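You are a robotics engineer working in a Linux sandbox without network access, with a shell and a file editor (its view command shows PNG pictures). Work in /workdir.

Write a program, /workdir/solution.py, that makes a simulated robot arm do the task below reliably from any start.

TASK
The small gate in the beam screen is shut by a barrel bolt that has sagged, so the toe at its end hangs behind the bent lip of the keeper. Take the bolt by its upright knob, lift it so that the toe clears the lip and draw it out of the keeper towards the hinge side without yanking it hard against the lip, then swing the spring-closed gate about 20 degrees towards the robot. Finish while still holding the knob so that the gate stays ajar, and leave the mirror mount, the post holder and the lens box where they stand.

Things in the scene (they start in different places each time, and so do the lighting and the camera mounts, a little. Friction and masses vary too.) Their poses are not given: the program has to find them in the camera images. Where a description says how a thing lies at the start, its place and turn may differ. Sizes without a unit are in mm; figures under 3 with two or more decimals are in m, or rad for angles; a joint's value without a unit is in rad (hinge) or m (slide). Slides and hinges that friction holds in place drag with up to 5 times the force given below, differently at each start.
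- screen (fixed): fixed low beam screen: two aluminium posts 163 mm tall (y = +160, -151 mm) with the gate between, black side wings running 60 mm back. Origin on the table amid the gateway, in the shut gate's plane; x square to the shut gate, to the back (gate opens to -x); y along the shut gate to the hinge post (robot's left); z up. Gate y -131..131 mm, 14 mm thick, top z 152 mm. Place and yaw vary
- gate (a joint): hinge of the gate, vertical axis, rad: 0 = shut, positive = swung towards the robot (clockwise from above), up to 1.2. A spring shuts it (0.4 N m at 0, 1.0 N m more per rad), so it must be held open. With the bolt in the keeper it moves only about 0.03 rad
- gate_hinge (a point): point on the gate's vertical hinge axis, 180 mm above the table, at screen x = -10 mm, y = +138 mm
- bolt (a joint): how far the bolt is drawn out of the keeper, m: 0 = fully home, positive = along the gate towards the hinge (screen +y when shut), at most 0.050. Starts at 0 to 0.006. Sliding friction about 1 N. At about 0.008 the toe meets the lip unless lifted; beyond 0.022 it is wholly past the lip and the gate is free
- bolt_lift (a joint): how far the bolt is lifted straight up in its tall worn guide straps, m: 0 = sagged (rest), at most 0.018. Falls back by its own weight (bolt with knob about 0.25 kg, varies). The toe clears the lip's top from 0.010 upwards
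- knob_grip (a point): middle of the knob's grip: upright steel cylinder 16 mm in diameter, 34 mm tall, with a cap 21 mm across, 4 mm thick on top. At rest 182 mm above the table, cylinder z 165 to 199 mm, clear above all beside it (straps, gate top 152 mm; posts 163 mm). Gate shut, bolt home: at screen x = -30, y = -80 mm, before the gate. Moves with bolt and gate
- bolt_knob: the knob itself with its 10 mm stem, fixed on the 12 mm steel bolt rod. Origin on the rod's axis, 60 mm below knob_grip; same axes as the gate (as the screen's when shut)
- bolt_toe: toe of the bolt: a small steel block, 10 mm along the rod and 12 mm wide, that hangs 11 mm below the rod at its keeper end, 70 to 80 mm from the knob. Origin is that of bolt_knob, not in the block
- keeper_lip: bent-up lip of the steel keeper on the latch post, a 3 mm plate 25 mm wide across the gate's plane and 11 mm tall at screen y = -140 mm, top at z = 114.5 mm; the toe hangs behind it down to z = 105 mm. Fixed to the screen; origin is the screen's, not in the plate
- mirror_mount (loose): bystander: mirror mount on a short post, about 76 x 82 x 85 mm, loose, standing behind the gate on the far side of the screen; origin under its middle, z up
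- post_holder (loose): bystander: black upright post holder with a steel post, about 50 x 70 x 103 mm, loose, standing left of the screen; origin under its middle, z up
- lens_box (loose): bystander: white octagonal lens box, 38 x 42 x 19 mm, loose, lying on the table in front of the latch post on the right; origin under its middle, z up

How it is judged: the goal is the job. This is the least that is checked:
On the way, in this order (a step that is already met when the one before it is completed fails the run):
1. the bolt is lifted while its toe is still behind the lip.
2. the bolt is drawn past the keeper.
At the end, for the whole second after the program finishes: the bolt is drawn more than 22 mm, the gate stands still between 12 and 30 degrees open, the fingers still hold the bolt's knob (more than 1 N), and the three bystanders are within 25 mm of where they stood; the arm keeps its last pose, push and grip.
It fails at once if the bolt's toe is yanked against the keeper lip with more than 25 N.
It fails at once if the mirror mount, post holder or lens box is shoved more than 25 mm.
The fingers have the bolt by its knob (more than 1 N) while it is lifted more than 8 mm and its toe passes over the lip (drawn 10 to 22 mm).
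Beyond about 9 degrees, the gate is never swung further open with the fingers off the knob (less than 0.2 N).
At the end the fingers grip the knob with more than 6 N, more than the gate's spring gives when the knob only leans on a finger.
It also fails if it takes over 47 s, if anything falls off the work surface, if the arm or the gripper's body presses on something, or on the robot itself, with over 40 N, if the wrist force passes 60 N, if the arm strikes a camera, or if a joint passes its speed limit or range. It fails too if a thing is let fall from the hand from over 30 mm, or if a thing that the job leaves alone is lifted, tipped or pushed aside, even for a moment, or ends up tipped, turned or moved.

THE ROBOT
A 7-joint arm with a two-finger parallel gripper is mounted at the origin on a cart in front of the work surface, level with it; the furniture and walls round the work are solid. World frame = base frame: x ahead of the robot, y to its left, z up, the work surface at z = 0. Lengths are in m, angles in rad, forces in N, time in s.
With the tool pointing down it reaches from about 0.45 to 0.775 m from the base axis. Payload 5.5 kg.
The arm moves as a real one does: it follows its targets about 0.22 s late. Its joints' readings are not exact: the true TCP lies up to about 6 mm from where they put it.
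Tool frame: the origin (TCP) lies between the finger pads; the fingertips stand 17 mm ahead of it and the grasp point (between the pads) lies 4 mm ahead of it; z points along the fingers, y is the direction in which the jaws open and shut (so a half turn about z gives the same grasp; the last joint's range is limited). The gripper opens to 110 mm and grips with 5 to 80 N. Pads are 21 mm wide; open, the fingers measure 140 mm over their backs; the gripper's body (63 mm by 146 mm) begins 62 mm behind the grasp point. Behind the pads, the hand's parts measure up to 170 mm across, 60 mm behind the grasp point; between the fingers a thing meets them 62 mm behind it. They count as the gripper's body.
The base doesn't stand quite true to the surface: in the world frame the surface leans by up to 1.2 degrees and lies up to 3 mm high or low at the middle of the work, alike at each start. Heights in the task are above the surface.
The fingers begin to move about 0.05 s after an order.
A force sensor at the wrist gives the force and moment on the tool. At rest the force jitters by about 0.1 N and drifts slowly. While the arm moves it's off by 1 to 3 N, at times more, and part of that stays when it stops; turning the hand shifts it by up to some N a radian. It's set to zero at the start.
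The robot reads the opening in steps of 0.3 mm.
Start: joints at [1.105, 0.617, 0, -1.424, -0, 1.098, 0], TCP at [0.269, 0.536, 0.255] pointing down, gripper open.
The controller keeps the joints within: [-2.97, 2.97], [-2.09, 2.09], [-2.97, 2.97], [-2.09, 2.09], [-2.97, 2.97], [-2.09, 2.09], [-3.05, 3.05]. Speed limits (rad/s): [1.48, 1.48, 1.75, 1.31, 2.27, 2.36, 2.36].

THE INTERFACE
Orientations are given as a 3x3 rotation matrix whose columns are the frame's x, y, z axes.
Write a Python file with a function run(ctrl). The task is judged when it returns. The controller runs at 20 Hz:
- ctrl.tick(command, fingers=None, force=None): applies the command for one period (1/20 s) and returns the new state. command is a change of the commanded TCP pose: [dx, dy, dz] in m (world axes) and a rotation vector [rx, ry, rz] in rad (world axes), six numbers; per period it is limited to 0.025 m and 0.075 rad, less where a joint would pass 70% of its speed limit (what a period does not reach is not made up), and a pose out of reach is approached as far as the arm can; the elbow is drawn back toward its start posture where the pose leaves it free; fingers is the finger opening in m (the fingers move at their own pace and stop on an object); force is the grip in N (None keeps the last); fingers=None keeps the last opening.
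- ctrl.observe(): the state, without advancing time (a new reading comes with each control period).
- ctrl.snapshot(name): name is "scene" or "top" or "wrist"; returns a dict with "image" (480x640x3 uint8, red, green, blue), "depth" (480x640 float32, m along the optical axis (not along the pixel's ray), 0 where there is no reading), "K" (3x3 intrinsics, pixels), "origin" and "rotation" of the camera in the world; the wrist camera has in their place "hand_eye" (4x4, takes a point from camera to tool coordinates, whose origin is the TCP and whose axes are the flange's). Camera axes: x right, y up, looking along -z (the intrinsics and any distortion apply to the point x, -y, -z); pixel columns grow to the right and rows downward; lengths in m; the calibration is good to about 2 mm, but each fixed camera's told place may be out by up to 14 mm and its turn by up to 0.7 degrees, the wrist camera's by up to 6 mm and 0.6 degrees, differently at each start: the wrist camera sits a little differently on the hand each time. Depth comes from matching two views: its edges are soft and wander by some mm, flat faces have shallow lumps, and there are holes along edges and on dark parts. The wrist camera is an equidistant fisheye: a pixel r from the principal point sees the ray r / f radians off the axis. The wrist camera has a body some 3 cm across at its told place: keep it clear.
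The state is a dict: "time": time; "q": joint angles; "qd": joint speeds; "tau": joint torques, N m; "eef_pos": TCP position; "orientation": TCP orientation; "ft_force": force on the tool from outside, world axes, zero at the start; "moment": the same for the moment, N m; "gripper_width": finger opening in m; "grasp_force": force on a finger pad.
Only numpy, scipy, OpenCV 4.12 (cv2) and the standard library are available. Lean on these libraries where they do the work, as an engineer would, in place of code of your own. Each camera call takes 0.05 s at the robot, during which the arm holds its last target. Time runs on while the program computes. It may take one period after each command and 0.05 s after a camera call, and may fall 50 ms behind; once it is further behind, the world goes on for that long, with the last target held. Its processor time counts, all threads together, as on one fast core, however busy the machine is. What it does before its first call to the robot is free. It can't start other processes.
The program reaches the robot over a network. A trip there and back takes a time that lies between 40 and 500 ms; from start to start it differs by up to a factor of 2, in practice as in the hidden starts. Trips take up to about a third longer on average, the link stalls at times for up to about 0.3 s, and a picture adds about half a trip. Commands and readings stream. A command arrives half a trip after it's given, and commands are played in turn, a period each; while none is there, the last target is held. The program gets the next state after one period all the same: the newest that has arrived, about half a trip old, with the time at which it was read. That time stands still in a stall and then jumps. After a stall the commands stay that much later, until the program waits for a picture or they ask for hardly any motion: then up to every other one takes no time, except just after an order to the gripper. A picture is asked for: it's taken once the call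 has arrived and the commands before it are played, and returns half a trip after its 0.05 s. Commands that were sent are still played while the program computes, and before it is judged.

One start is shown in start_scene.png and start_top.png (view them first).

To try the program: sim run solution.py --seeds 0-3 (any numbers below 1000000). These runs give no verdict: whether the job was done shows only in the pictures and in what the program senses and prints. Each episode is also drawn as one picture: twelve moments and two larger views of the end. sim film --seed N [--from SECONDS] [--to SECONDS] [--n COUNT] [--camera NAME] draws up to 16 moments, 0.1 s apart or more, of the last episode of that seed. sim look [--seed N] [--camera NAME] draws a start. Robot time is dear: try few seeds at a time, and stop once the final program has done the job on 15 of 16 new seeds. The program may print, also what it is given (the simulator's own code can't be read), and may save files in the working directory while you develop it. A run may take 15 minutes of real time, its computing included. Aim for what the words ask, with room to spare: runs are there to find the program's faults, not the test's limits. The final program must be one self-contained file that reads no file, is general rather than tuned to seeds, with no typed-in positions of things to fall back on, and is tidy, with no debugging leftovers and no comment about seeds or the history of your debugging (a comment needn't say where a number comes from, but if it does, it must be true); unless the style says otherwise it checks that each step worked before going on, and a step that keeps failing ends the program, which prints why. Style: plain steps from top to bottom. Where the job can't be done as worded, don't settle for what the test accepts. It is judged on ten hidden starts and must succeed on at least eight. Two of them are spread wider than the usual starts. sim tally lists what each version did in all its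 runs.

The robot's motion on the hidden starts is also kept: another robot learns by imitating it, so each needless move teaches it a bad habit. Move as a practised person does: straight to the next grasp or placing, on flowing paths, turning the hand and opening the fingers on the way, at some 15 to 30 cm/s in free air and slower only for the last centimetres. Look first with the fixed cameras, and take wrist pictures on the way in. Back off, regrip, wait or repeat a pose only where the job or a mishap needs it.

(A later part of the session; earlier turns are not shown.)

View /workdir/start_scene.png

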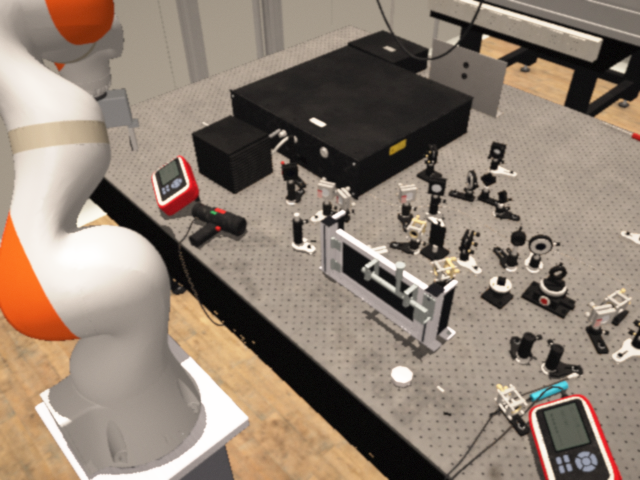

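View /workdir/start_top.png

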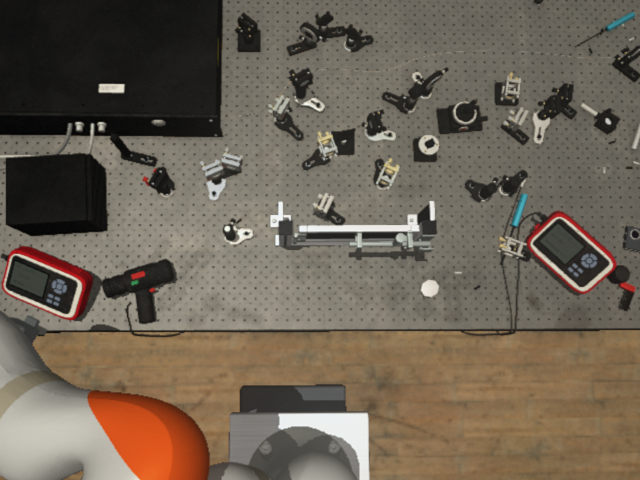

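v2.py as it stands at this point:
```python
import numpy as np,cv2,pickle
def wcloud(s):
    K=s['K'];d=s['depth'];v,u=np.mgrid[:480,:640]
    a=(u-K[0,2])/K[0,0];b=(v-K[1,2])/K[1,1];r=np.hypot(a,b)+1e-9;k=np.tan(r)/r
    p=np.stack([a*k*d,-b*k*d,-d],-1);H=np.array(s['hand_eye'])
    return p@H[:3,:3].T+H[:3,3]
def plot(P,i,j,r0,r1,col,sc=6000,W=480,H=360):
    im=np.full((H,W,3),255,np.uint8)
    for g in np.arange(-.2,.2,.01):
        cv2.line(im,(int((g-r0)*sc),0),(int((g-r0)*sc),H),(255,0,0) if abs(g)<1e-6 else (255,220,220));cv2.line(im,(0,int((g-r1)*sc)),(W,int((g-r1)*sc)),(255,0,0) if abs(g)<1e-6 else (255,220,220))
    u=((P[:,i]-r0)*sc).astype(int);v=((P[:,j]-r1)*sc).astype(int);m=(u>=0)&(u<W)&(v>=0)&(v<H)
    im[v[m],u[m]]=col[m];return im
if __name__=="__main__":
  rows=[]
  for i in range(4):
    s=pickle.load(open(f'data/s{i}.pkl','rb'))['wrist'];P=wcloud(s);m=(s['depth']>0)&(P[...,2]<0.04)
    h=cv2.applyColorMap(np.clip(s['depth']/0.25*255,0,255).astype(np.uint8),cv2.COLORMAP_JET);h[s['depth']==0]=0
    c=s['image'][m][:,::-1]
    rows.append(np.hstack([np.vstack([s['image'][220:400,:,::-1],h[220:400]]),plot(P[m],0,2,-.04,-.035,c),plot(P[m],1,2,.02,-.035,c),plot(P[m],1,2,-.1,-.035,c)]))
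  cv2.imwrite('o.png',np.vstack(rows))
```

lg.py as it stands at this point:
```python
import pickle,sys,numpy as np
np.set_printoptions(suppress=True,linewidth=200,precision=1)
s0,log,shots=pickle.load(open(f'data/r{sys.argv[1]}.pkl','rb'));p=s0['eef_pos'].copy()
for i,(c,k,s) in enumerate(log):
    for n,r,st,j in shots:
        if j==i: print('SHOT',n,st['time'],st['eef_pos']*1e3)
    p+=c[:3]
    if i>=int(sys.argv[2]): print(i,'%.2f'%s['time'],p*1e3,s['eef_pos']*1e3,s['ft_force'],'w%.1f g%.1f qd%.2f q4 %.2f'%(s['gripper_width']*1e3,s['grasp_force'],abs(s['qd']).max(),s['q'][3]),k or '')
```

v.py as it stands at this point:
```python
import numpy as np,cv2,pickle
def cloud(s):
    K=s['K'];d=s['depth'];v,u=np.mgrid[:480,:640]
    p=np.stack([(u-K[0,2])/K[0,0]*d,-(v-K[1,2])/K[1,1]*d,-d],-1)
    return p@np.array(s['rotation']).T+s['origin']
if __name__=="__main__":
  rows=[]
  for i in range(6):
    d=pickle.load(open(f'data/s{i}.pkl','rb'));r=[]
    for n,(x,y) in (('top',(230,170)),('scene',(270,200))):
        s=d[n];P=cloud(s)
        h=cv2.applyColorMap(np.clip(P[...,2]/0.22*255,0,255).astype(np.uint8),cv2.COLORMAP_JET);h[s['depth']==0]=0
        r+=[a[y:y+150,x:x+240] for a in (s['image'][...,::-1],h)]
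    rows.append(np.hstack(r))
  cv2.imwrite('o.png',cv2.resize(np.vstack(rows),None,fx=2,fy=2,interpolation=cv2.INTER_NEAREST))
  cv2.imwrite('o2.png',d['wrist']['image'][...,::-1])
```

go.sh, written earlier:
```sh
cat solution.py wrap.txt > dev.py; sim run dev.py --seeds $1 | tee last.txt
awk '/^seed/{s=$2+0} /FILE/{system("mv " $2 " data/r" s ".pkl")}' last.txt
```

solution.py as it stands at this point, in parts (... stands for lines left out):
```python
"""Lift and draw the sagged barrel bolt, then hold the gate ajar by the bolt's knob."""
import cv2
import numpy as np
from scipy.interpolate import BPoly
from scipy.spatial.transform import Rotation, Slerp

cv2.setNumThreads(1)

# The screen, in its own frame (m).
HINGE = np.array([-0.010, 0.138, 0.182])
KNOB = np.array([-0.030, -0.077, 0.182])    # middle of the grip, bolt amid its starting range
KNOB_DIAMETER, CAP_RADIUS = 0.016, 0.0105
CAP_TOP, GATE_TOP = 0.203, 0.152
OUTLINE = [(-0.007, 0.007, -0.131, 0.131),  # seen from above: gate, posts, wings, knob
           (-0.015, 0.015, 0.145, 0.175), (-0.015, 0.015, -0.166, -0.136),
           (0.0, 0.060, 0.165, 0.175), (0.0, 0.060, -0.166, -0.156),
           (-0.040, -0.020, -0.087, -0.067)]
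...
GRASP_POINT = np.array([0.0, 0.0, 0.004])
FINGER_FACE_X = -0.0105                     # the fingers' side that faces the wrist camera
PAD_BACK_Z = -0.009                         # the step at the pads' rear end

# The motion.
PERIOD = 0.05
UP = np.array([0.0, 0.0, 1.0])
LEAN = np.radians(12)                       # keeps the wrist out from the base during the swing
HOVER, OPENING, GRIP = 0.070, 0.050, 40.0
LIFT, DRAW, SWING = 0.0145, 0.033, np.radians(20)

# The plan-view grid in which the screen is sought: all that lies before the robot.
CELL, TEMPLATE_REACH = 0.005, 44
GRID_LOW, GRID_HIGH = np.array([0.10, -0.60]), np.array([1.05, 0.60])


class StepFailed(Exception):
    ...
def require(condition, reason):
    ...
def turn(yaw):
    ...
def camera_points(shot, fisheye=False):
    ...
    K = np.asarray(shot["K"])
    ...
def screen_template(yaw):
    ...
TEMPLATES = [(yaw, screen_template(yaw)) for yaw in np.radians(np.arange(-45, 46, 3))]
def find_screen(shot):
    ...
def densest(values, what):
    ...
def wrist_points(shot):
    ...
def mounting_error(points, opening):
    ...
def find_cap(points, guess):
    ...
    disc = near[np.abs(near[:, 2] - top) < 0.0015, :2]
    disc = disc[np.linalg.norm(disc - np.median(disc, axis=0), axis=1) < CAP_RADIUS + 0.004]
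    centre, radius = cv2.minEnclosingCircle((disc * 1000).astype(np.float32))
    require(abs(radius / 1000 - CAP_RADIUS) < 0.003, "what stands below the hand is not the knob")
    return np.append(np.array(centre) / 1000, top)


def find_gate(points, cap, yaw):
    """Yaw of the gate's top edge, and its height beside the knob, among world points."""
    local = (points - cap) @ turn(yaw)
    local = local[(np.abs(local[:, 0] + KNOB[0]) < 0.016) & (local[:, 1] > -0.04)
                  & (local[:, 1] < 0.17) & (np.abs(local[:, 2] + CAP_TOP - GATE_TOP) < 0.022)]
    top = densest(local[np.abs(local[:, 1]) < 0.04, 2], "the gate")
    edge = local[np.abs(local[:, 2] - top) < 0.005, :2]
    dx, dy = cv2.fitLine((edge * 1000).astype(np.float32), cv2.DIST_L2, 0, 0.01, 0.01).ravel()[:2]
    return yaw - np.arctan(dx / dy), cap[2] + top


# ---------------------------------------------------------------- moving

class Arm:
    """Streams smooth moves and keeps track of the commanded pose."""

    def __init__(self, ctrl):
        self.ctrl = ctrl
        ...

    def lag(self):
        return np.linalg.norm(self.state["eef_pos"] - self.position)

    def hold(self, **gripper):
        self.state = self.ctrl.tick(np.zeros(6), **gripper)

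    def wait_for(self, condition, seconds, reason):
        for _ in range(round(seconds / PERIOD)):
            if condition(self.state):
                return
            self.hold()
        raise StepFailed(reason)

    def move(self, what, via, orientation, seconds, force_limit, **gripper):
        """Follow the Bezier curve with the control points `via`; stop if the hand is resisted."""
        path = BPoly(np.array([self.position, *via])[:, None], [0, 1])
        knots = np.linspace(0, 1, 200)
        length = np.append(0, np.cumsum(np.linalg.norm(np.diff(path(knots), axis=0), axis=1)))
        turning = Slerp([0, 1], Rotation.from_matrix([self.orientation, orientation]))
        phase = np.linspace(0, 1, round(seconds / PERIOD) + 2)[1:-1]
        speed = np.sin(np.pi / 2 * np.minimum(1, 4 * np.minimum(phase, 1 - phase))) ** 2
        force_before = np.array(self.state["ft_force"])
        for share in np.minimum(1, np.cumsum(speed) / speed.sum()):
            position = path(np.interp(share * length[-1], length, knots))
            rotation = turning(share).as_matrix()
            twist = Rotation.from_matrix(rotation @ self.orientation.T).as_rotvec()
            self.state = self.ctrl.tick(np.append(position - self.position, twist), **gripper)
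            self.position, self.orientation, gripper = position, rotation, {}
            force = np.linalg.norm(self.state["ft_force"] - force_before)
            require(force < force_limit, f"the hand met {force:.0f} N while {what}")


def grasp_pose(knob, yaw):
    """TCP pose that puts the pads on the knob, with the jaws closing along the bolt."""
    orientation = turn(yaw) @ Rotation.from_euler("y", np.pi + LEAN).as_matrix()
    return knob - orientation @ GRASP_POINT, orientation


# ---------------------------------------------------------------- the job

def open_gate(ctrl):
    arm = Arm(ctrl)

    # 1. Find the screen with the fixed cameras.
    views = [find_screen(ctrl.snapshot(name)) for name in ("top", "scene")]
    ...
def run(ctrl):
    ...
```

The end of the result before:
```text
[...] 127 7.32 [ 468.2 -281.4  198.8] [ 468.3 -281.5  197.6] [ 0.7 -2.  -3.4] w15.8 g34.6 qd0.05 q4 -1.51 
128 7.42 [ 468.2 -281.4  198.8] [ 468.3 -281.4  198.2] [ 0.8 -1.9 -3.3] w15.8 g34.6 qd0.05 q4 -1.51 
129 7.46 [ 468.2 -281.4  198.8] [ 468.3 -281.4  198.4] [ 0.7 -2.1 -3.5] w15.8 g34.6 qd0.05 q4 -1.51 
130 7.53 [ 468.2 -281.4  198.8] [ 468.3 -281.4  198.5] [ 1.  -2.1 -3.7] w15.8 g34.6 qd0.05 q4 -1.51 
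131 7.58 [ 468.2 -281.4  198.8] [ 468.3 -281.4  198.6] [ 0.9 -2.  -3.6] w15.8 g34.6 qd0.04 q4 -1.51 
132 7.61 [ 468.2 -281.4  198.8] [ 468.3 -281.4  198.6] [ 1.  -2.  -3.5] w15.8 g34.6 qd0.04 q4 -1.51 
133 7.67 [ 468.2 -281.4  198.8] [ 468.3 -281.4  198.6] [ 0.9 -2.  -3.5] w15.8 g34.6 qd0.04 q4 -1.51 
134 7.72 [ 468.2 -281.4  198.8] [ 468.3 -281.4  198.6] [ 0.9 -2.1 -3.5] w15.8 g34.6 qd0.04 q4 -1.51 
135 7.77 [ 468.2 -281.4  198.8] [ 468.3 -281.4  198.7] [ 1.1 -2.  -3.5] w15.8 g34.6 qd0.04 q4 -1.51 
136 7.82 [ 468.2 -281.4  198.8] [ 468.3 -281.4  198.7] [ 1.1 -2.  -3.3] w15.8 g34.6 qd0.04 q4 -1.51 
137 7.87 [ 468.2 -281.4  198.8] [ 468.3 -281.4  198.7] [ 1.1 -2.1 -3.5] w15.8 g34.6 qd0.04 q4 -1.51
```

```bash
cd /workdir; cat > w.py <<'E'
import pickle,sys
from solution import *
from v2 import plot,wcloud
s0,log,shots=pickle.load(open(f'data/r{sys.argv[1]}.pkl','rb'))
W=[s for s in shots if s[0]=='wrist'];rows=[]
err=mounting_error(wrist_points(W[0][1]),W[0][2]['gripper_width']);print(err*1e3)
for n,s,st,j in W:
    P=wcloud(s)-err;m=(s['depth']>0.08)&(s['depth']<.33);c=s['image'][m][:,::-1]//2
    Q=P@st['orientation'].T
    h=cv2.applyColorMap(np.clip((Q[...,2]+st['eef_pos'][2]-.1)/0.12*255,0,255).astype(np.uint8),cv2.COLORMAP_JET);h[s['depth']==0]=0
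    Q=Q[m];k=abs(Q[:,1])<.03
    rows.append(np.hstack([s['image'][...,::-1],h,plot(Q[k]*[1,1,-1],0,2,-.03,-.03,c[k],sc=3300,W=280,H=480),plot(P[m],1,2,-.045,-.03,c,sc=3300,W=300,H=480)]))
cv2.imwrite('o.png',np.vstack(rows))
E
python w.py 3
```

View /workdir/o.png

```text
[-0.44293865 -0.14139929 -3.55323286]
```

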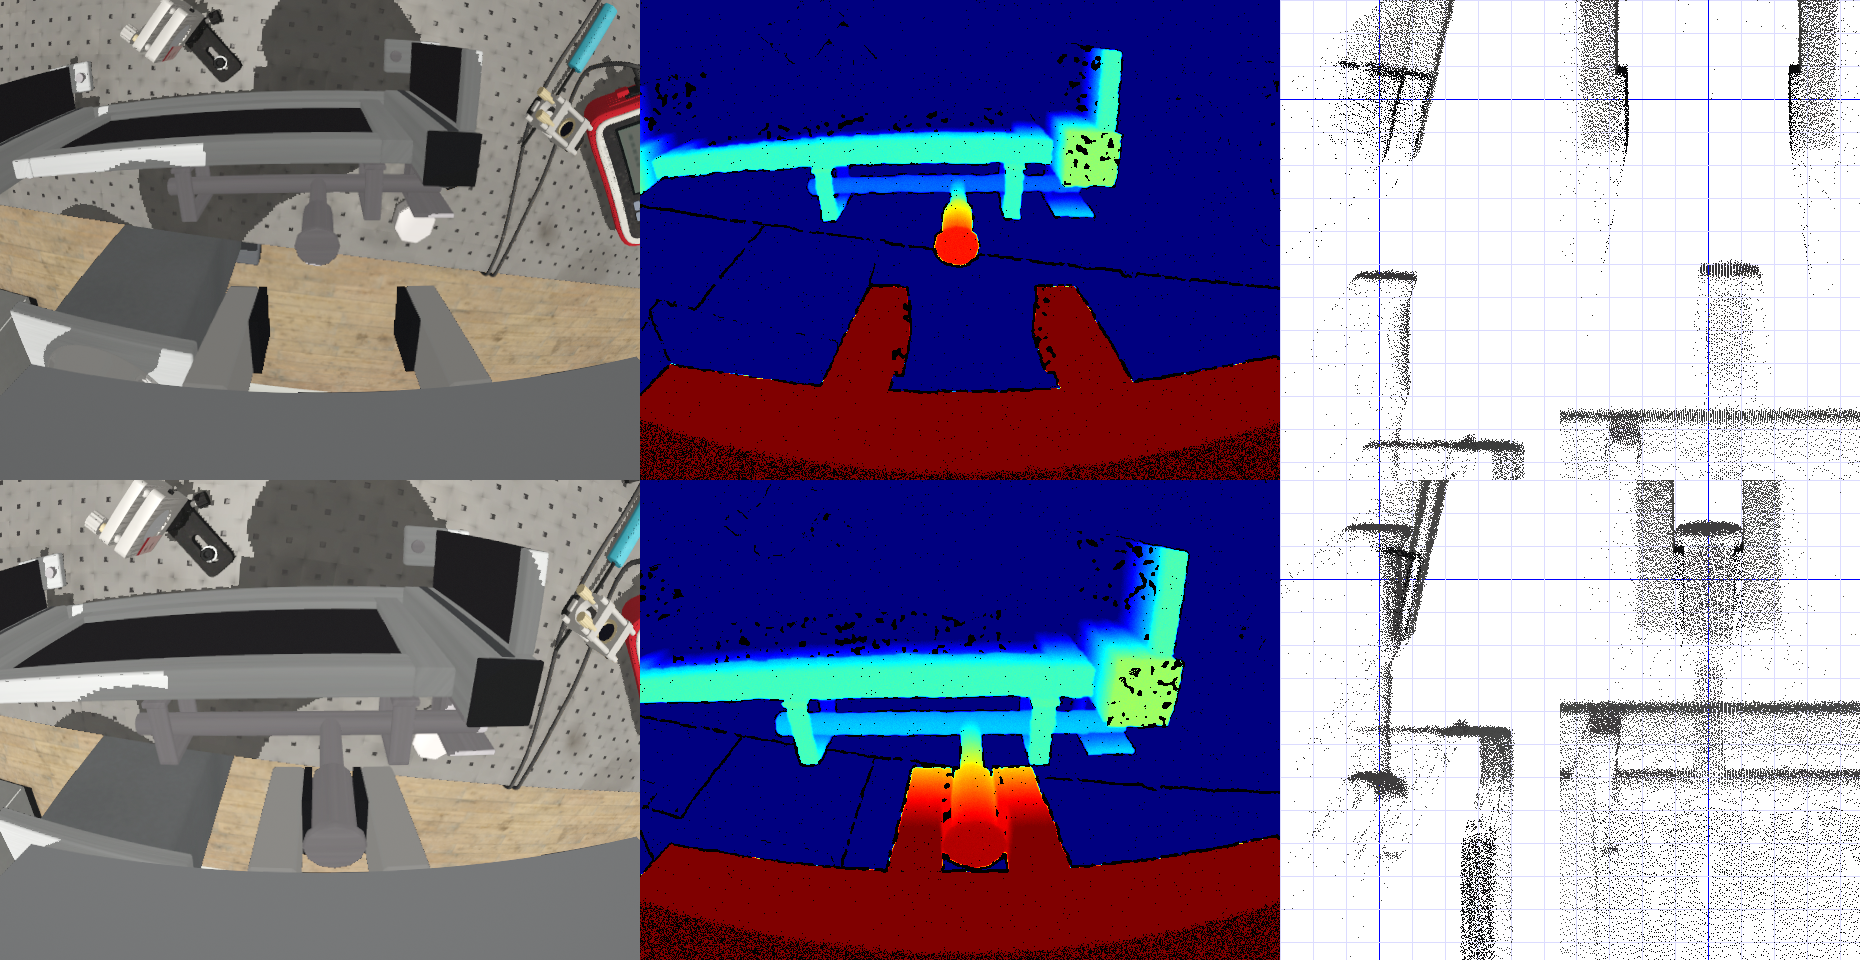

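```bash
cd /workdir; python - <<'E'
s=open('solution.py').read()
s=s.replace('''HOVER, OPENING, GRIP = 0.070, 0.050, 40.0
LIFT, DRAW, SWING = 0.0145, 0.033, np.radians(20)
''','''HOVER = 0.070                               # height of the wrist picture above the grasp
OPENING, NARROW = 0.050, 0.030              # finger openings on the way and round the knob
PINCH, GRIP = 10.0, 28.0                    # grip forces at first touch and for the work
LIFT, DRAW, SWING = 0.0145, 0.033, np.radians(20)
SLACK = 0.001                               # eases the gate off its stop in each of lift and draw
SINK = 0.005                                # lets the bolt down to mid-play during the swing
TRIES = 3
''')
s=s.replace('import Rotation, Slerp\n','import Rotation, Slerp\nfrom scipy.stats import theilslopes\n')
a=s.index('def find_gate');b=s.index('# ---------------------------------------------------------------- moving')
s=s[:a]+'''def find_gate_yaw(points, cap, guess):
    """The gate's yaw, from the back edge of its top, among world points."""
    x, y, z = ((points - cap) @ turn(guess)).T
    on_top = (np.abs(x + KNOB[0]) < 0.03) & (np.abs(z + CAP_TOP - GATE_TOP) < 0.008)
    x, y = x[on_top], y[on_top]
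    slices = [(at, x[np.abs(y - at) < 0.005]) for at in np.arange(-0.03, 0.17, 0.01)]
    edge = [(np.percentile(across, 90), at) for at, across in slices if len(across) >= 20]
    require(len(edge) >= 10, "the wrist camera does not see the gate beside the knob")
    return guess - np.arctan(theilslopes(*np.transpose(edge))[0])


'''+s[b:]
s=s.replace('''            require(force < force_limit, f"the hand met {force:.0f} N while {what}")
''','''            if force > force_limit:
                self.give_way()
                raise StepFailed(f"the hand met {force:.0f} N while {what}")

    def give_way(self):
        """Bring the target back to where the hand was last read to be."""
        back = self.state["eef_pos"] - self.position
        periods = int(np.linalg.norm(back) / 0.015) + 1
        for _ in range(periods):
            self.state = self.ctrl.tick(np.append(back / periods, np.zeros(3)))
        self.position = self.position + back
''')
a=s.index('# ---------------------------------------------------------------- the job')
s=s[:a]+'''def holds_knob(state, force):
    """Whether the pads press on the knob's cylinder, not on its cap or on each other."""
    return state["grasp_force"] > force / 2 and abs(state["gripper_width"] - KNOB_DIAMETER) < 0.002


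# ---------------------------------------------------------------- the steps

def locate_screen(ctrl):
    """The knob's rough place and the gate's yaw, from the fixed cameras."""
    views = [find_screen(ctrl.snapshot(name)) for name in ("top", "scene")]
    best_score, best_origin, _ = max(views, key=lambda view: view[0])
    require(best_score > 0.5, "the fixed cameras do not show the screen")
    _, origins, yaws = zip(*[v for v in views if np.linalg.norm(v[1] - best_origin) < 0.06])
    yaw = np.mean(yaws)
    return np.mean(origins, axis=0) + turn(yaw) @ KNOB, yaw


def approach(arm, knob, yaw):
    """Sweep over to above the knob, turning the hand and narrowing the fingers on the way."""
    hover, orientation = grasp_pose(knob + HOVER * UP, yaw)
    seconds = np.linalg.norm(hover - arm.position) / 0.21
    arm.move("approaching", [hover + rise * UP for rise in (0.07, 0.06, 0.04, 0)], orientation,
             seconds, force_limit=20, fingers=OPENING)


def measure_knob(arm, knob, yaw):
    """The knob's place and the gate's yaw from the wrist camera, with the fingers as reference."""
    arm.wait_for(lambda state: arm.lag() < 0.008, "the hand does not get above the knob")
    seen = wrist_points(arm.ctrl.snapshot("wrist"))
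    state = arm.ctrl.observe()
    seen -= mounting_error(seen, state["gripper_width"])
    points = seen @ np.transpose(state["orientation"]) + state["eef_pos"]
    to_cap = (CAP_TOP - KNOB[2]) * UP
    cap = find_cap(points, knob + to_cap)
    return cap - to_cap, find_gate_yaw(points, cap, yaw)


def take_knob(arm, knob, yaw):
    """Come down round the knob and pinch it below its cap; after a miss, go back above it."""
    knob, yaw = measure_knob(arm, knob, yaw)
    grasp, orientation = grasp_pose(knob, yaw)
    try:
        arm.move("reaching round the knob", [grasp + rise * UP for rise in (0.055, 0.045, 0)],
                 orientation, seconds=0.8, force_limit=12)
        arm.hold(fingers=NARROW, force=PINCH)
        # The arm is stiff: it must have stopped sinking before the pads take hold.
        arm.wait_for(lambda state: arm.lag() < 0.002, "the hand does not get down to the knob")
        for opening in np.linspace(NARROW, KNOB_DIAMETER, 4)[1:]:
            arm.hold(fingers=opening)
        arm.hold(fingers=0.0)
        arm.wait_for(lambda state: holds_knob(state, PINCH), "the fingers missed the knob")
    except StepFailed:
        arm.hold(fingers=OPENING)
        arm.wait_for(lambda state: state["gripper_width"] > NARROW, "the fingers do not open")
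        arm.move("backing off", [grasp + HOVER * UP], orientation, seconds=0.8, force_limit=40)
        raise
    return knob, yaw


def lift_bolt(arm, yaw):
    """Raise the bolt until its toe is above the lip."""
    start = arm.position
    arm.move("lifting the bolt", [start + turn(yaw) @ [-SLACK, 0, LIFT]], arm.orientation,
             seconds=0.45, force_limit=20, force=GRIP)
    arm.wait_for(lambda state: arm.lag() < 0.003 and holds_knob(state, GRIP),
                 "the bolt did not come up")


def draw_bolt(arm, yaw):
    """Slide the lifted bolt towards the hinge until it is out of the keeper."""
    arm.move("drawing the bolt", [arm.position + turn(yaw) @ [-SLACK, DRAW, 0]], arm.orientation,
             seconds=1.0, force_limit=15)
    arm.wait_for(lambda state: arm.lag() < 0.009 and holds_knob(state, GRIP),
                 "the bolt did not come out of the keeper")


def swing_gate(arm, hinge):
    """Carry the knob on its arc round the hinge, turning the hand with the gate."""
    spoke = arm.position - hinge
    corner = arm.position + np.tan(SWING / 2) * np.cross(spoke, UP)
    end = hinge + turn(-SWING) @ spoke - SINK * UP
    arm.move("swinging the gate", [corner, end], turn(-SWING) @ arm.orientation,
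             seconds=1.1, force_limit=25)
    arm.wait_for(lambda state: arm.lag() < 0.0005, "the gate did not come open")
    require(holds_knob(arm.state, GRIP), "the knob slipped out of the fingers")


def with_retries(step, *args):
    for _ in range(TRIES - 1):
        try:
            return step(*args)
        except StepFailed as failure:
            print(f"Trying again: {failure}.")
    return step(*args)


def run(ctrl):
    arm = Arm(ctrl)
    try:
        knob, yaw = with_retries(locate_screen, ctrl)
        approach(arm, knob, yaw)
        knob, yaw = with_retries(take_knob, arm, knob, yaw)
        lift_bolt(arm, yaw)
        draw_bolt(arm, yaw)
        swing_gate(arm, hinge=knob + turn(yaw) @ (HINGE - KNOB))
        print("The bolt is drawn and the gate is held ajar.")
    except StepFailed as failure:
        print(f"Stopped: {failure}.")
'''
s=s.replace('''    start = arm.position
    arm.move("lifting the bolt", [start +''','''    arm.move("lifting the bolt", [arm.position +''')
s=s.replace('def wait_for(self, condition, seconds, reason)','def wait_for(self, condition, reason, seconds=2.5)')
open('solution.py','w').write(s)
E
bash go.sh 3; python lg.py 3 96
cat > cnt.py <<'E'
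import solution as S,pickle,glob,numpy as np
d0=S.densest
def d(v,w):
    r=d0(v,w);print('%s %d/%d'%(w[4:],(abs(v-r)<.001).sum(),len(v)),end='; ');return r
S.densest=d
for f in sorted(glob.glob('data/s*.pkl')):
    print((S.mounting_error(S.wrist_points(pickle.load(open(f,'rb'))['wrist']),.11)*1e3).round(1))
for f in sorted(glob.glob('data/r*.pkl')):
    s=[s for s in pickle.load(open(f,'rb'))[2] if s[0]=='wrist'][0]
    print((S.mounting_error(S.wrist_points(s[1]),s[2]['gripper_width'])*1e3).round(1),f)
E
python cnt.py
```

```text
seed 3: ran (14.37 s, 0.05 s of it while the program computed)
  peaks (forces smoothed over 0.04 s; joint_speed as a share of its limit): {'wrist_N': 5.5, 'joint_speed': 0.41}
  printed:
    The bolt is drawn and the gate is held ajar.
    t_end 10.8833
    FILE data/r_164051.pkl
seed 3 drawn, picture: /workdir/pics/film_9_3.png
1 run
SHOT top 0.2333 [269.5 536.1 254.5]
SHOT scene 0.6167 [269.5 536.1 254.5]
SHOT wrist 5.1833 [ 465.7 -288.1  256.3]
96 5.83 [ 468.3 -281.5  193.3] [ 467.6 -283.8  238.3] [ 0.5 -1.3 -0.4] w50.1 g0.0 qd0.19 q4 -1.48 
97 5.89 [ 468.3 -281.5  188.8] [ 467.8 -283.2  232.5] [-0.3 -0.2  0. ] w50.1 g0.0 qd0.21 q4 -1.48 
98 5.94 [ 468.3 -281.5  186.3] [ 468.  -282.7  227.3] [ 0.8 -0.3 -0.2] w50.1 g0.0 qd0.21 q4 -1.49 
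99 5.99 [ 468.3 -281.5  185.6] [ 468.2 -282.4  222. ] [-0.3 -0.8 -0.3] w50.1 g0.0 qd0.22 q4 -1.49 
100 6.03 [ 468.3 -281.5  185.6] [ 468.2 -282.2  217.5] [-0.  -1.5 -0.1] w50.1 g0.0 qd0.22 q4 -1.49 {'fingers': 0.03, 'force': 10.0}
101 6.09 [ 468.3 -281.5  185.6] [ 468.3 -282.   211.1] [ 0.3 -1.5 -0.4] w50.1 g0.0 qd0.22 q4 -1.50 
102 6.14 [ 468.3 -281.5  185.6] [ 468.4 -281.9  205.7] [ 0.3 -2.3 -0.7] w50.1 g0.0 qd0.21 q4 -1.50 
103 6.18 [ 468.3 -281.5  185.6] [ 468.4 -281.8  201.4] [ 1.  -2.2 -0.8] w50.1 g0.0 qd0.20 q4 -1.51 
104 6.24 [ 468.3 -281.5  185.6] [ 468.3 -281.7  196.2] [-0.5 -0.9 -1. ] w50.1 g0.0 qd0.15 q4 -1.51 
105 6.28 [ 468.3 -281.5  185.6] [ 468.3 -281.6  193.8] [ 0.3 -0.8 -1.8] w45.4 g0.0 qd0.13 q4 -1.51 
106 6.34 [ 468.3 -281.5  185.6] [ 468.3 -281.6  190.4] [ 0.1 -1.2 -1.4] w33.9 g0.0 qd0.08 q4 -1.51 
107 6.39 [ 468.3 -281.5  185.6] [ 468.3 -281.6  188.7] [ 0.5 -1.  -1.3] w31.2 g0.0 qd0.07 q4 -1.51 
108 6.43 [ 468.3 -281.5  185.6] [ 468.3 -281.5  187.8] [ 0.5 -1.4 -1.1] w30.6 g0.0 qd0.07 q4 -1.51 
109 6.49 [ 468.3 -281.5  185.6] [ 468.3 -281.5  186.9] [ 0.4 -1.4 -0.6] w30.2 g0.0 qd0.07 q4 -1.51 
110 6.54 [ 468.3 -281.5  185.6] [ 468.3 -281.5  186.4] [ 0.2 -1.3 -0.7] w29.9 g0.0 qd0.07 q4 -1.51 {'fingers': np.float64(0.025333333333333333)}
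111 6.59 [ 468.3 -281.5  185.6] [ 468.3 -281.5  186.1] [ 0.6 -1.2 -0.2] w29.9 g0.0 qd0.06 q4 -1.51 {'fingers': np.float64(0.020666666666666667)}
112 6.63 [ 468.3 -281.5  185.6] [ 468.3 -281.5  186. ] [ 0.7 -0.9 -0.3] w29.9 g0.0 qd0.07 q4 -1.51 {'fingers': np.float64(0.016)}
113 6.69 [ 468.3 -281.5  185.6] [ 468.3 -281.5  185.8] [ 0.2 -1.  -0.5] w29.9 g0.0 qd0.06 q4 -1.51 {'fingers': 0.0}
114 6.73 [ 468.3 -281.5  185.6] [ 468.3 -281.5  185.7] [ 0.6 -1.1 -0.3] w29.9 g0.0 qd0.06 q4 -1.51 
115 6.79 [ 468.3 -281.5  185.6] [ 468.3 -281.5  185.7] [ 0.4 -1.1 -0.3] w26.9 g0.0 qd0.06 q4 -1.51 
116 6.84 [ 468.3 -281.5  185.6] [ 468.3 -281.5  185.6] [ 0.4 -1.3 -0.4] w22.8 g0.0 qd0.06 q4 -1.51 
117 6.88 [ 468.3 -281.5  185.6] [ 468.3 -281.5  185.6] [ 0.4 -1.3 -0.3] w19.2 g0.0 qd0.06 q4 -1.51 
118 6.94 [ 468.3 -281.5  185.6] [ 468.3 -281.5  185.6] [ 0.2 -1.1  0.1] w15.8 g9.9 qd0.06 q4 -1.51 
119 6.99 [ 468.3 -281.5  186.2] [ 468.3 -281.5  185.6] [ 0.3 -1.1  0.3] w15.8 g9.9 qd0.06 q4 -1.51 {'force': 28.0}
120 7.04 [ 468.1 -281.5  188. ] [ 468.3 -281.5  185.6] [ 0.1 -1.   0.6] w15.8 g9.9 qd0.05 q4 -1.51 
121 7.08 [ 468.  -281.6  189.9] [ 468.3 -281.5  185.6] [ 0.1 -0.9  0.6] w15.8 g9.9 qd0.05 q4 -1.51 
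122 7.13 [ 467.9 -281.6  191.9] [ 468.3 -281.5  185.6] [ 0.1 -0.9  0.7] w15.8 g9.9 qd0.05 q4 -1.51 
123 7.19 [ 467.8 -281.6  193.8] [ 468.3 -281.5  185.6] [-0.1 -0.7  0.8] w15.8 g27.8 qd0.05 q4 -1.51 
124 7.23 [ 467.6 -281.6  195.7] [ 468.3 -281.5  185.6] [ 0.3 -1.  -0.2] w15.8 g27.8 qd0.05 q4 -1.51 
125 7.29 [ 467.5 -281.7  197.7] [ 468.3 -281.5  185.8] [ 0.4 -1.7 -3.8] w15.8 g27.8 qd0.05 q4 -1.51 
126 7.32 [ 467.4 -281.7  199.4] [ 468.3 -281.5  186. ] [ 0.6 -1.4 -3.8] w15.8 g27.8 qd0.05 q4 -1.51 
127 7.32 [ 467.3 -281.7  200.1] [ 468.3 -281.5  186. ] [ 0.6 -1.4 -3.8] w15.8 g27.8 qd0.05 q4 -1.51 
128 7.44 [ 467.3 -281.7  200.1] [ 468.1 -281.5  188.5] [ 1.8 -0.9 -3.8] w15.8 g27.8 qd0.05 q4 -1.51 
129 7.49 [ 467.3 -281.7  200.1] [ 468.1 -281.5  189.9] [ 2.7 -0.8 -3.6] w15.8 g27.8 qd0.06 q4 -1.51 
130 7.53 [ 467.3 -281.7  200.1] [ 468.  -281.5  191.2] [ 3.2 -0.5 -3.5] w15.8 g27.8 qd0.05 q4 -1.51 
131 7.59 [ 467.3 -281.7  200.1] [ 467.9 -281.5  192.8] [ 2.4 -0.3 -3.6] w15.8 g27.8 qd0.05 q4 -1.51 
132 7.64 [ 467.3 -281.7  200.1] [ 467.9 -281.5  194.1] [ 2.3 -0.2 -3.6] w15.8 g27.8 qd0.05 q4 -1.51 
133 7.68 [ 467.3 -281.7  200.1] [ 467.8 -281.5  195.3] [ 2.   0.1 -3.3] w15.8 g27.8 qd0.05 q4 -1.51 
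134 7.74 [ 467.3 -281.7  200.1] [ 467.7 -281.5  196.8] [ 2.5  0.1 -3.2] w15.8 g27.8 qd0.04 q4 -1.51 
135 7.78 [ 467.3 -281.7  200.1] [ 467.6 -281.5  197.7] [ 2.3 -0.  -3.2] w15.8 g27.8 qd0.04 q4 -1.51 
136 7.83 [ 467.3 -281.5  200.1] [ 467.6 -281.5  198.3] [ 2.4  0.1 -3.1] w15.8 g27.8 qd0.04 q4 -1.51 
137 7.88 [ 467.2 -280.9  200.1] [ 467.5 -281.5  199. ] [ 2.6  0.1 -2.9] w15.8 g27.8 qd0.04 q4 -1.51 
138 7.93 [ 466.9 -279.6  200.1] [ 467.5 -281.5  199.3] [ 2.6  0.4 -3.1] w15.8 g27.8 qd0.04 q4 -1.51 
139 7.98 [ 466.6 -277.8  200.1] [ 467.5 -281.5  199.6] [ 2.4  0.4 -3.4] w15.8 g27.8 qd0.04 q4 -1.51 
140 8.03 [ 466.2 -275.8  200.1] [ 467.5 -281.5  199.7] [ 2.6  0.2 -3.4] w15.8 g27.8 qd0.04 q4 -1.51 
141 8.09 [ 465.8 -273.7  200.1] [ 467.5 -281.5  199.8] [ 2.7  0.4 -3.3] w15.8 g27.8 qd0.04 q4 -1.51 
142 8.14 [ 465.3 -271.7  200.1] [ 467.5 -281.5  199.9] [ 2.6  0.3 -3.3] w15.8 g27.8 qd0.04 q4 -1.51 
143 8.18 [ 464.9 -269.6  200.1] [ 467.5 -281.5  199.9] [ 2.8 -0.9 -3.4] w15.8 g27.8 qd0.04 q4 -1.51 
144 8.24 [ 464.5 -267.5  200.1] [ 467.4 -281.4  200. ] [ 2.8 -2.8 -3.6] w15.8 g27.8 qd0.03 q4 -1.51 
145 8.29 [ 464.1 -265.5  200.1] [ 467.3 -281.1  200. ] [ 2.7 -2.6 -3.2] w15.8 g27.8 qd0.04 q4 -1.51 
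146 8.34 [ 463.7 -263.4  200.1] [ 467.2 -280.3  200. ] [ 2.9 -3.2 -3.3] w15.8 g27.8 qd0.05 q4 -1.51 
147 8.38 [ 463.3 -261.4  200.1] [ 467.  -279.3  200. ] [ 2.7 -3.2 -2.7] w15.8 g27.8 qd0.05 q4 -1.51 
148 8.44 [ 462.9 -259.3  200.1] [ 466.7 -277.8  200. ] [ 3.2 -2.7 -3.2] w15.8 g27.8 qd0.07 q4 -1.52 
149 8.49 [ 462.5 -257.3  200.1] [ 466.3 -276.1  200. ] [ 3.  -2.9 -3.6] w15.8 g27.8 qd0.07 q4 -1.52 
150 8.54 [ 462.1 -255.2  200.1] [ 466.  -274.4  200. ] [ 3.3 -2.9 -3.5] w15.8 g27.8 qd0.08 q4 -1.53 
151 8.58 [ 461.7 -253.2  200.1] [ 465.7 -272.8  200. ] [ 3.4 -2.6 -3.2] w15.8 g27.8 qd0.08 q4 -1.53 
152 8.64 [ 461.4 -251.4  200.1] [ 465.3 -270.6  200. ] [ 2.8 -2.2 -3.3] w15.8 g27.8 qd0.09 q4 -1.53 
153 8.69 [ 461.1 -250.1  200.1] [ 464.9 -268.6  200. ] [ 3.3 -2.2 -3.2] w15.8 g27.8 qd0.09 q4 -1.54 
154 8.74 [ 461.  -249.5  200.1] [ 464.5 -266.6  200. ] [ 3.2 -2.2 -3.6] w15.8 g27.8 qd0.09 q4 -1.54 
155 8.78 [ 460.9 -249.3  200.1] [ 464.2 -264.9  200. ] [ 2.9 -2.3 -3.4] w15.8 g27.8 qd0.08 q4 -1.55 
156 8.84 [ 460.9 -249.3  200.1] [ 463.8 -262.5  200. ] [ 2.8 -2.2 -3.6] w15.8 g27.8 qd0.09 q4 -1.55 
157 8.88 [ 460.9 -249.3  200.1] [ 463.4 -260.8  200. ] [ 3.4 -3.2 -3.6] w15.8 g27.8 qd0.08 q4 -1.55 
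158 8.93 [ 460.9 -249.3  200.1] [ 463.  -258.8  200. ] [ 3.8 -2.9 -3.5] w15.8 g27.8 qd0.09 q4 -1.56 
159 8.99 [ 460.9 -249.3  200.1] [ 462.6 -256.5  200. ] [ 4.2 -2.5 -3.3] w15.8 g27.8 qd0.08 q4 -1.56 
160 9.04 [ 460.7 -249.3  200.1] [ 462.2 -254.7  200. ] [ 3.7 -1.4 -3.5] w15.8 g27.8 qd0.07 q4 -1.57 
161 9.08 [ 459.7 -249.4  200.1] [ 462.  -253.4  200.1] [ 4.  -1.4 -3.5] w15.8 g27.8 qd0.06 q4 -1.57 
162 9.14 [ 457.7 -249.4  200.1] [ 461.7 -251.9  200.1] [ 3.9 -2.3 -3.1] w15.8 g27.8 qd0.04 q4 -1.57 
163 9.19 [ 454.7 -249.5  200. ] [ 461.5 -251.1  200.1] [ 3.8 -2.2 -2.9] w15.8 g27.8 qd0.03 q4 -1.58 
164 9.22 [ 451.2 -249.5  200. ] [ 461.4 -250.7  200.1] [ 3.8 -2.  -3.3] w15.8 g27.8 qd0.03 q4 -1.58 
165 9.28 [ 447.5 -249.5  199.9] [ 461.3 -250.2  200.1] [ 3.6 -2.4 -3. ] w15.8 g27.8 qd0.02 q4 -1.58 
166 9.33 [ 443.7 -249.3  199.7] [ 461.3 -249.9  200.1] [ 3.7 -2.4 -2.9] w15.8 g27.8 qd0.02 q4 -1.58 
167 9.39 [ 440.  -249.1  199.5] [ 461.1 -249.7  200.1] [ 3.8 -2.3 -3.1] w15.8 g27.8 qd0.03 q4 -1.58 
168 9.44 [ 436.3 -248.9  199.3] [ 460.8 -249.6  200.1] [ 4.1 -2.2 -2.9] w15.8 g27.8 qd0.05 q4 -1.58 
169 9.49 [ 432.6 -248.5  199.1] [ 460.1 -249.5  200.1] [ 4.5 -2.5 -2.7] w15.8 g27.8 qd0.08 q4 -1.58 
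170 9.53 [ 428.9 -248.1  198.8] [ 459.1 -249.5  200. ] [ 4.5 -2.2 -2.4] w15.8 g27.8 qd0.12 q4 -1.58 
171 9.59 [ 425.3 -247.6  198.5] [ 457.  -249.5  200. ] [ 4.4 -2.6 -2.2] w15.8 g27.8 qd0.16 q4 -1.59 
172 9.63 [ 421.6 -247.   198.2] [ 455.1 -249.5  200. ] [ 4.1 -2.1 -2.5] w15.8 g27.8 qd0.18 q4 -1.59 
173 9.68 [ 417.9 -246.3  197.8] [ 452.8 -249.5  199.9] [ 4.4 -3.3 -2.4] w15.8 g27.8 qd0.20 q4 -1.60 
174 9.74 [ 414.3 -245.6  197.4] [ 448.7 -249.5  199.8] [ 5.2 -3.  -2.3] w15.8 g27.8 qd0.23 q4 -1.61 
175 9.78 [ 410.7 -244.8  196.9] [ 446.5 -249.4  199.7] [ 4.4 -2.4 -2.4] w15.8 g27.8 qd0.24 q4 -1.62 
176 9.83 [ 407.1 -243.9  196.5] [ 442.5 -249.2  199.6] [ 4.5 -3.3 -2.8] w15.8 g27.8 qd0.25 q4 -1.63 
177 9.89 [ 403.7 -243.   196. ] [ 438.4 -249.   199.3] [ 5.1 -3.2 -2.9] w15.8 g27.8 qd0.25 q4 -1.64 
178 9.93 [ 400.9 -242.2  195.6] [ 435.4 -248.7  199.2] [ 4.1 -3.8 -2.3] w15.8 g27.8 qd0.26 q4 -1.64 
179 9.99 [ 399.  -241.7  195.3] [ 431.2 -248.3  198.9] [ 4.6 -3.3 -4.6] w15.8 g27.8 qd0.27 q4 -1.66 
180 10.04 [ 398.1 -241.4  195.1] [ 427.6 -247.8  198.6] [ 4.7 -2.2 -3.5] w15.8 g27.8 qd0.27 q4 -1.67 
181 10.09 [ 397.8 -241.3  195.1] [ 423.9 -247.3  198.3] [ 5.  -2.9 -3.2] w15.8 g27.8 qd0.27 q4 -1.68 
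182 10.14 [ 397.8 -241.3  195.1] [ 420.3 -246.7  197.9] [ 3.9 -2.9 -3.1] w15.8 g27.8 qd0.27 q4 -1.69 
183 10.19 [ 397.8 -241.3  195.1] [ 416.7 -246.   197.5] [ 4.8 -3.2 -3. ] w15.8 g27.8 qd0.27 q4 -1.70 
184 10.24 [ 397.8 -241.3  195.1] [ 413.1 -245.3  197.1] [ 5.5 -4.7 -3. ] w15.8 g27.8 qd0.27 q4 -1.71 
185 10.29 [ 397.8 -241.3  195.1] [ 409.8 -244.5  196.7] [ 4.4 -5.  -2.2] w15.8 g27.8 qd0.25 q4 -1.71 
186 10.34 [ 397.8 -241.3  195.1] [ 406.7 -243.8  196.3] [ 4.  -4.  -3.4] w15.8 g27.8 qd0.22 q4 -1.72 
187 10.39 [ 397.8 -241.3  195.1] [ 404.2 -243.1  196. ] [ 4.1 -2.6 -3.2] w15.8 g27.8 qd0.18 q4 -1.73 
188 10.43 [ 397.8 -241.3  195.1] [ 402.5 -242.7  195.7] [ 3.2 -3.6 -3.6] w15.8 g27.8 qd0.14 q4 -1.74 
189 10.48 [ 397.8 -241.3  195.1] [ 401.1 -242.2  195.5] [ 3.8 -3.1 -3.3] w15.8 g27.8 qd0.11 q4 -1.74 
190 10.54 [ 397.8 -241.3  195.1] [ 400.  -241.9  195.4] [ 5.  -2.3 -2.4] w15.8 g27.8 qd0.07 q4 -1.74 
191 10.58 [ 397.8 -241.3  195.1] [ 399.4 -241.8  195.3] [ 5.  -3.  -3.2] w15.8 g27.8 qd0.06 q4 -1.74 
192 10.64 [ 397.8 -241.3  195.1] [ 398.9 -241.6  195.2] [ 4.5 -3.1 -3.3] w15.8 g27.8 qd0.05 q4 -1.75 
193 10.69 [ 397.8 -241.3  195.1] [ 398.6 -241.6  195.2] [ 4.9 -3.  -3. ] w15.8 g27.8 qd0.03 q4 -1.75 
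194 10.73 [ 397.8 -241.3  195.1] [ 398.5 -241.5  195.1] [ 5.2 -3.  -3.4] w15.8 g27.8 qd0.03 q4 -1.75 
195 10.79 [ 397.8 -241.3  195.1] [ 398.4 -241.5  195.1] [ 4.8 -2.8 -3.2] w15.8 g27.8 qd0.04 q4 -1.75 
196 10.83 [ 397.8 -241.3  195.1] [ 398.3 -241.5  195.1] [ 4.9 -2.8 -3. ] w15.8 g27.8 qd0.04 q4 -1.75 
197 10.88 [ 397.8 -241.3  195.1] [ 398.2 -241.4  195.1] [ 5.1 -3.  -3.1] w15.8 g27.8 qd0.04 q4 -1.75 
198 10.94 [ 397.8 -241.3  195.1] [ 398.2 -241.4  195.1] [ 5.2 -3.1 -3. ] w15.8 g27.8 qd0.04 q4 -1.75 
199 10.98 [ 397.8 -241.3  195.1] [ 398.2 -241.4  195.1] [ 5.2 -2.9 -3. ] w15.8 g27.8 qd0.04 q4 -1.75 
200 11.03 [ 397.8 -241.3  195.1] [ 398.2 -241.4  195.1] [ 5.  -2.8 -2.9] w15.8 g27.8 qd0.03 q4 -1.75 
201 11.08 [ 397.8 -241.3  195.1] [ 398.2 -241.4  195.1] [ 5.3 -2.7 -3.2] w15.8 g27.8 qd0.03 q4 -1.75 
202 11.14 [ 397.8 -241.3  195.1] [ 398.2 -241.4  195.1] [ 5.3 -2.9 -3.2] w15.8 g27.8 qd0.03 q4 -1.75 
203 11.18 [ 397.8 -241.3  195.1] [ 398.2 -241.4  195.1] [ 5.2 -2.6 -3. ] w15.8 g27.8 qd0.04 q4 -1.75 
204 11.24 [ 397.8 -241.3  195.1] [ 398.2 -241.4  195.1] [ 5.1 -2.8 -3. ] w15.8 g27.8 qd0.03 q4 -1.75 
205 11.29 [ 397.8 -241.3  195.1] [ 398.2 -241.4  195.1] [ 5.  -2.7 -2.9] w15.8 g27.8 qd0.04 q4 -1.75 
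206 11.33 [ 397.8 -241.3  195.1] [ 398.2 -241.4  195.1] [ 5.2 -2.7 -3.1] w15.8 g27.8 qd0.03 q4 -1.75 
207 11.39 [ 397.8 -241.3  195.1] [ 398.2 -241.4  195.1] [ 5.  -2.9 -2.9] w15.8 g27.8 qd0.03 q4 -1.75 
208 11.44 [ 397.8 -241.3  195.1] [ 398.2 -241.4  195.1] [ 5.1 -2.8 -3.2] w15.8 g27.8 qd0.03 q4 -1.75 
209 11.49 [ 397.8 -241.3  195.1] [ 398.2 -241.4  195.1] [ 5.1 -3.  -2.8] w15.8 g27.8 qd0.03 q4 -1.75 
210 11.54 [ 397.8 -241.3  195.1] [ 398.1 -241.4  195.1] [ 5.1 -2.9 -3. ] w15.8 g27.8 qd0.03 q4 -1.75 
211 11.58 [ 397.8 -241.3  195.1] [ 398.1 -241.4  195.1] [ 4.9 -2.7 -3. ] w15.8 g27.8 qd0.02 q4 -1.75 
212 11.63 [ 397.8 -241.3  195.1] [ 398.2 -241.4  195.1] [ 5.  -2.7 -2.9] w15.8 g27.8 qd0.03 q4 -1.75 
213 11.69 [ 397.8 -241.3  195.1] [ 398.2 -241.4  195.1] [ 5.1 -2.6 -3.1] w15.8 g27.8 qd0.03 q4 -1.75 
214 11.74 [ 397.8 -241.3  195.1] [ 398.1 -241.4  195.1] [ 5.1 -2.6 -3. ] w15.8 g27.8 qd0.03 q4 -1.75 
215 11.79 [ 397.8 -241.3  195.1] [ 398.2 -241.4  195.1] [ 5.2 -2.8 -2.9] w15.8 g27.8 qd0.03 q4 -1.75 
216 11.84 [ 397.8 -241.3  195.1] [ 398.2 -241.4  195.1] [ 5.1 -2.6 -3.2] w15.8 g27.8 qd0.03 q4 -1.75 
217 11.88 [ 397.8 -241.3  195.1] [ 398.2 -241.4  195.1] [ 5.1 -2.8 -2.9] w15.8 g27.8 qd0.03 q4 -1.75 
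fingers 3779/9014; left pad 369/390; right pad 481/499; pads' ends 138/197; [ 3.2 -1.8 -2.8]
fingers 3788/9463; left pad 462/479; right pad 522/543; pads' ends 195/292; [ 2.1  4.3 -2.4]
fingers 3846/9318; left pad 453/465; right pad 522/541; pads' ends 168/236; [ 4.5 -0.7 -0.3]
fingers 3662/9181; left pad 442/465; right pad 431/456; pads' ends 170/218; [-0.4 -0.1 -3.7]
fingers 3685/8791; left pad 515/539; right pad 583/605; pads' ends 191/238; [-1.  -0.   3.7]
fingers 3658/8688; left pad 407/425; right pad 565/587; pads' ends 153/220; [-4.2 -1.3  1.4]
fingers 4484/8116; left pad 179/198; right pad 247/264; pads' ends 245/261; [-0.5 -0.1 -3.6] data/r3.pkl
```

View /workdir/pics/film_9_3.png

```bash
cd /workdir; sed -i 's/arm.lag() < 0.0005/arm.lag() < 0.002/' solution.py
cat > ver.py <<'E'
import pickle,sys
from solution import *
from v import cloud
T=[]
for sd in sys.argv[1:]:
    s0,log,shots=pickle.load(open(f'data/r{sd}.pkl','rb'))
    W=[s for s in shots if s[0]=='wrist'];err=mounting_error(wrist_points(W[0][1]),W[0][2]['gripper_width'])
    def pts(w): return (wrist_points(w[1])-err)@w[2]['orientation'].T+w[2]['eef_pos']
    def hy(w): R=w[2]['orientation'];return np.arctan2(-R[0,1],R[1,1])
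    P=pts(W[0]);g=W[0][2]['eef_pos']-.053*UP;cap=find_cap(P,g);y0=find_gate_yaw(P,cap,hy(W[0]))
    def meas(P,c,yaw):
        x,y,z=((P-c)@turn(yaw)).T
        gt=densest(z[(abs(x-.03)<.008)&(abs(y)<.03)&(z<-.04)&(z>-.08)],'g')
        rod=densest(z[(abs(x)<.004)&(abs(y)<.06)&(abs(y)>.008)&(z<gt-.003)&(z>gt-.03)],'r')
        st=np.median(y[(abs(x-.008)<.008)&(abs(z-gt)<.003)&(y<-.012)&(y>-.08)])
        return np.array([rod-gt,-st])
    a=meas(P,cap,y0);Q=pts(W[-1]);c=W[-1][2]['eef_pos']+.017*UP;y1=find_gate_yaw(Q,c-.009*UP,hy(W[-1]));b=meas(Q,c,y1)
    F=np.array([s['ft_force'] for _,_,s in log]);e=log[-1][2]
    print(sd,'coarse err',((cap-g)*1e3).round(),'knob',cap.round(3),'yaw %.1f'%np.degrees(y0),'cam',(err*1e3).round(1),'| gate %.1f'%np.degrees(y0-y1),'end lift,drawn by',((b-a)*1e3).round(1),'strap0 %.1f'%(a[1]*1e3),'grip %.0f w %.1f'%(e['grasp_force'],e['gripper_width']*1e3),'F',abs(F).max(0).round(1),'q4 %.2f'%min(s['q'][3] for _,_,s in log))
    tops=[s[1]['image'][150:330,150:550] for s in shots if s[0]=='top']
    T.append(np.hstack([cv2.addWeighted(tops[0],.5,tops[-1],.5,0),cv2.resize(W[-1][1]['image'][:400],(288,180),interpolation=cv2.INTER_AREA),cv2.resize(shots[-1][1]['image'][160:440,200:560],(232,180),interpolation=cv2.INTER_AREA)])[...,::-1])
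if len(T)%2:T.append(T[0]*0)
cv2.imwrite('o.png',np.hstack([np.vstack(T[::2]),np.vstack(T[1::2])]))
E
python ver.py 3; bash go.sh 0-2; python ver.py 0 1 2
```

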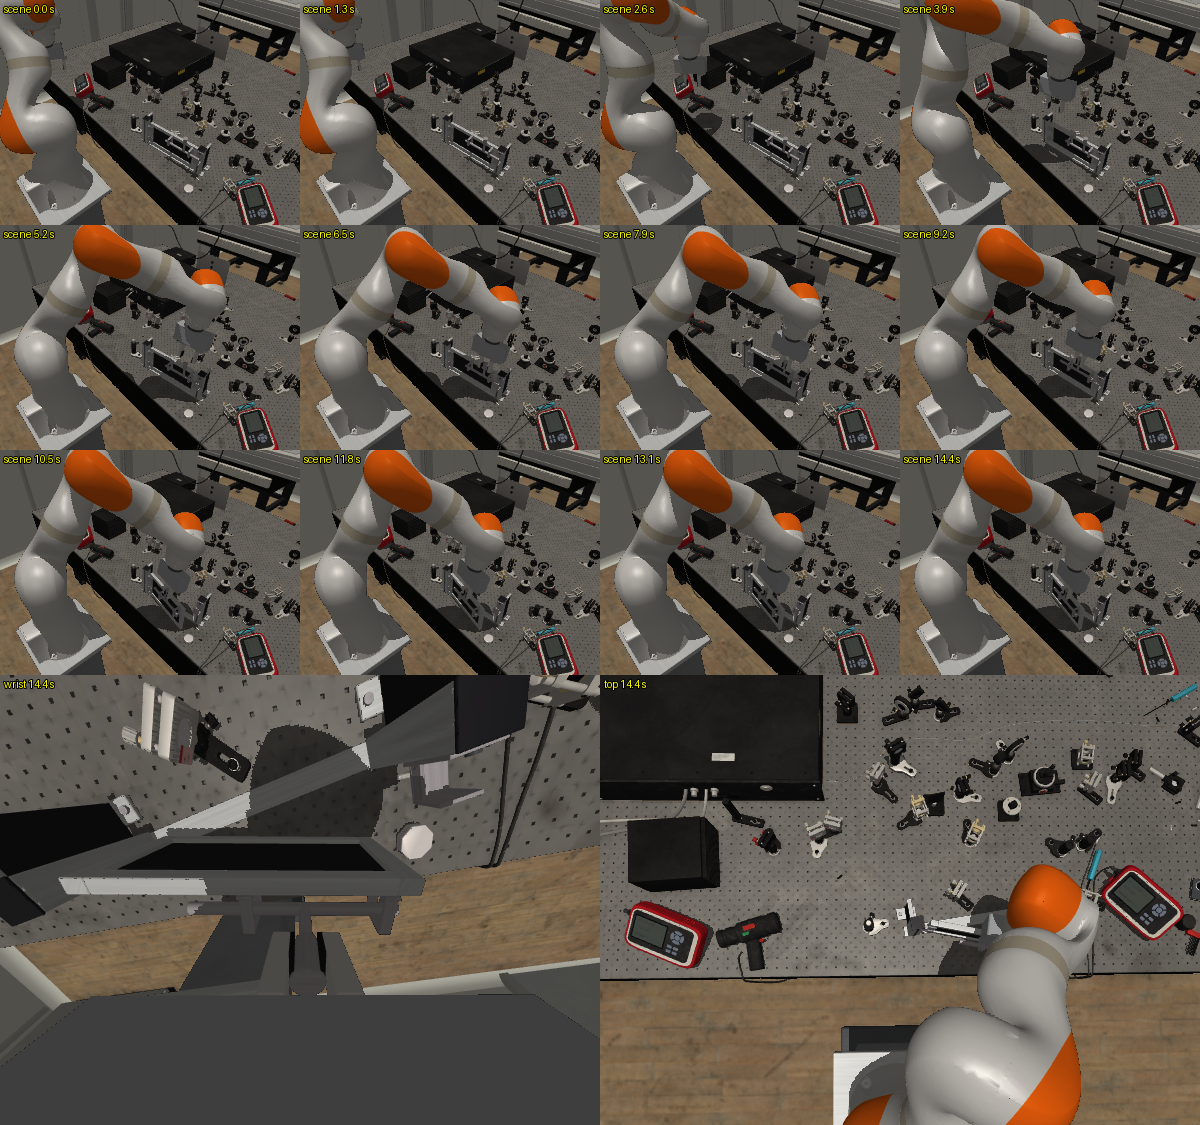

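```text
3 coarse err [ 2.  6. -1.] knob [ 0.467 -0.282  0.203] yaw 9.4 cam [-0.5 -0.1 -3.6] | gate 20.3 end lift,drawn by [ 9.  32.5] strap0 31.6 grip 28 w 15.8 F [5.5 5.  4.6] q4 -1.95
seed 0: ran (12.68 s, 0.05 s of it while the program computed)
  peaks (forces smoothed over 0.04 s; joint_speed as a share of its limit): {'wrist_N': 6.11, 'joint_speed': 0.37}
  printed:
    The bolt is drawn and the gate is held ajar.
    t_end 9.45
    FILE data/r_994509.pkl
seed 1: ran (11.92 s)
  peaks (forces smoothed over 0.04 s; joint_speed as a share of its limit): {'wrist_N': 5.28, 'joint_speed': 0.34}
  printed:
    The bolt is drawn and the gate is held ajar.
    t_end 8.75
    FILE data/r_68102.pkl
seed 2: ran (12.14 s)
  peaks (forces smoothed over 0.04 s; joint_speed as a share of its limit): {'wrist_N': 6.39, 'joint_speed': 0.36}
  printed:
    The bolt is drawn and the gate is held ajar.
    t_end 8.975
    FILE data/r_137448.pkl
seed 0 drawn, picture: /workdir/pics/film_12_0.png
seed 1 drawn, picture: /workdir/pics/film_12_1.png
seed 2 drawn, picture: /workdir/pics/film_12_2.png
3 run
0 coarse err [ 5.  4. -2.] knob [ 0.469 -0.166  0.202] yaw -1.2 cam [ 3.1 -1.8 -2.9] | gate 20.3 end lift,drawn by [ 9.2 32.5] strap0 31.5 grip 28 w 15.8 F [10.1 13.2  5. ] q4 -1.90
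1 coarse err [ 4. -8. -2.] knob [0.518 0.    0.201] yaw 0.7 cam [ 2.1  4.2 -2.4] | gate 20.2 end lift,drawn by [ 9.1 32.3] strap0 31.2 grip 28 w 15.8 F [5.4 4.2 3.1] q4 -1.78
2 coarse err [ 3. -3. -3.] knob [ 0.491 -0.095  0.201] yaw -11.5 cam [ 4.5 -0.6 -0.4] | gate 20.5 end lift,drawn by [ 9.4 31.3] strap0 36.8 grip 28 w 15.8 F [3.4 5.4 4. ] q4 -1.83
```

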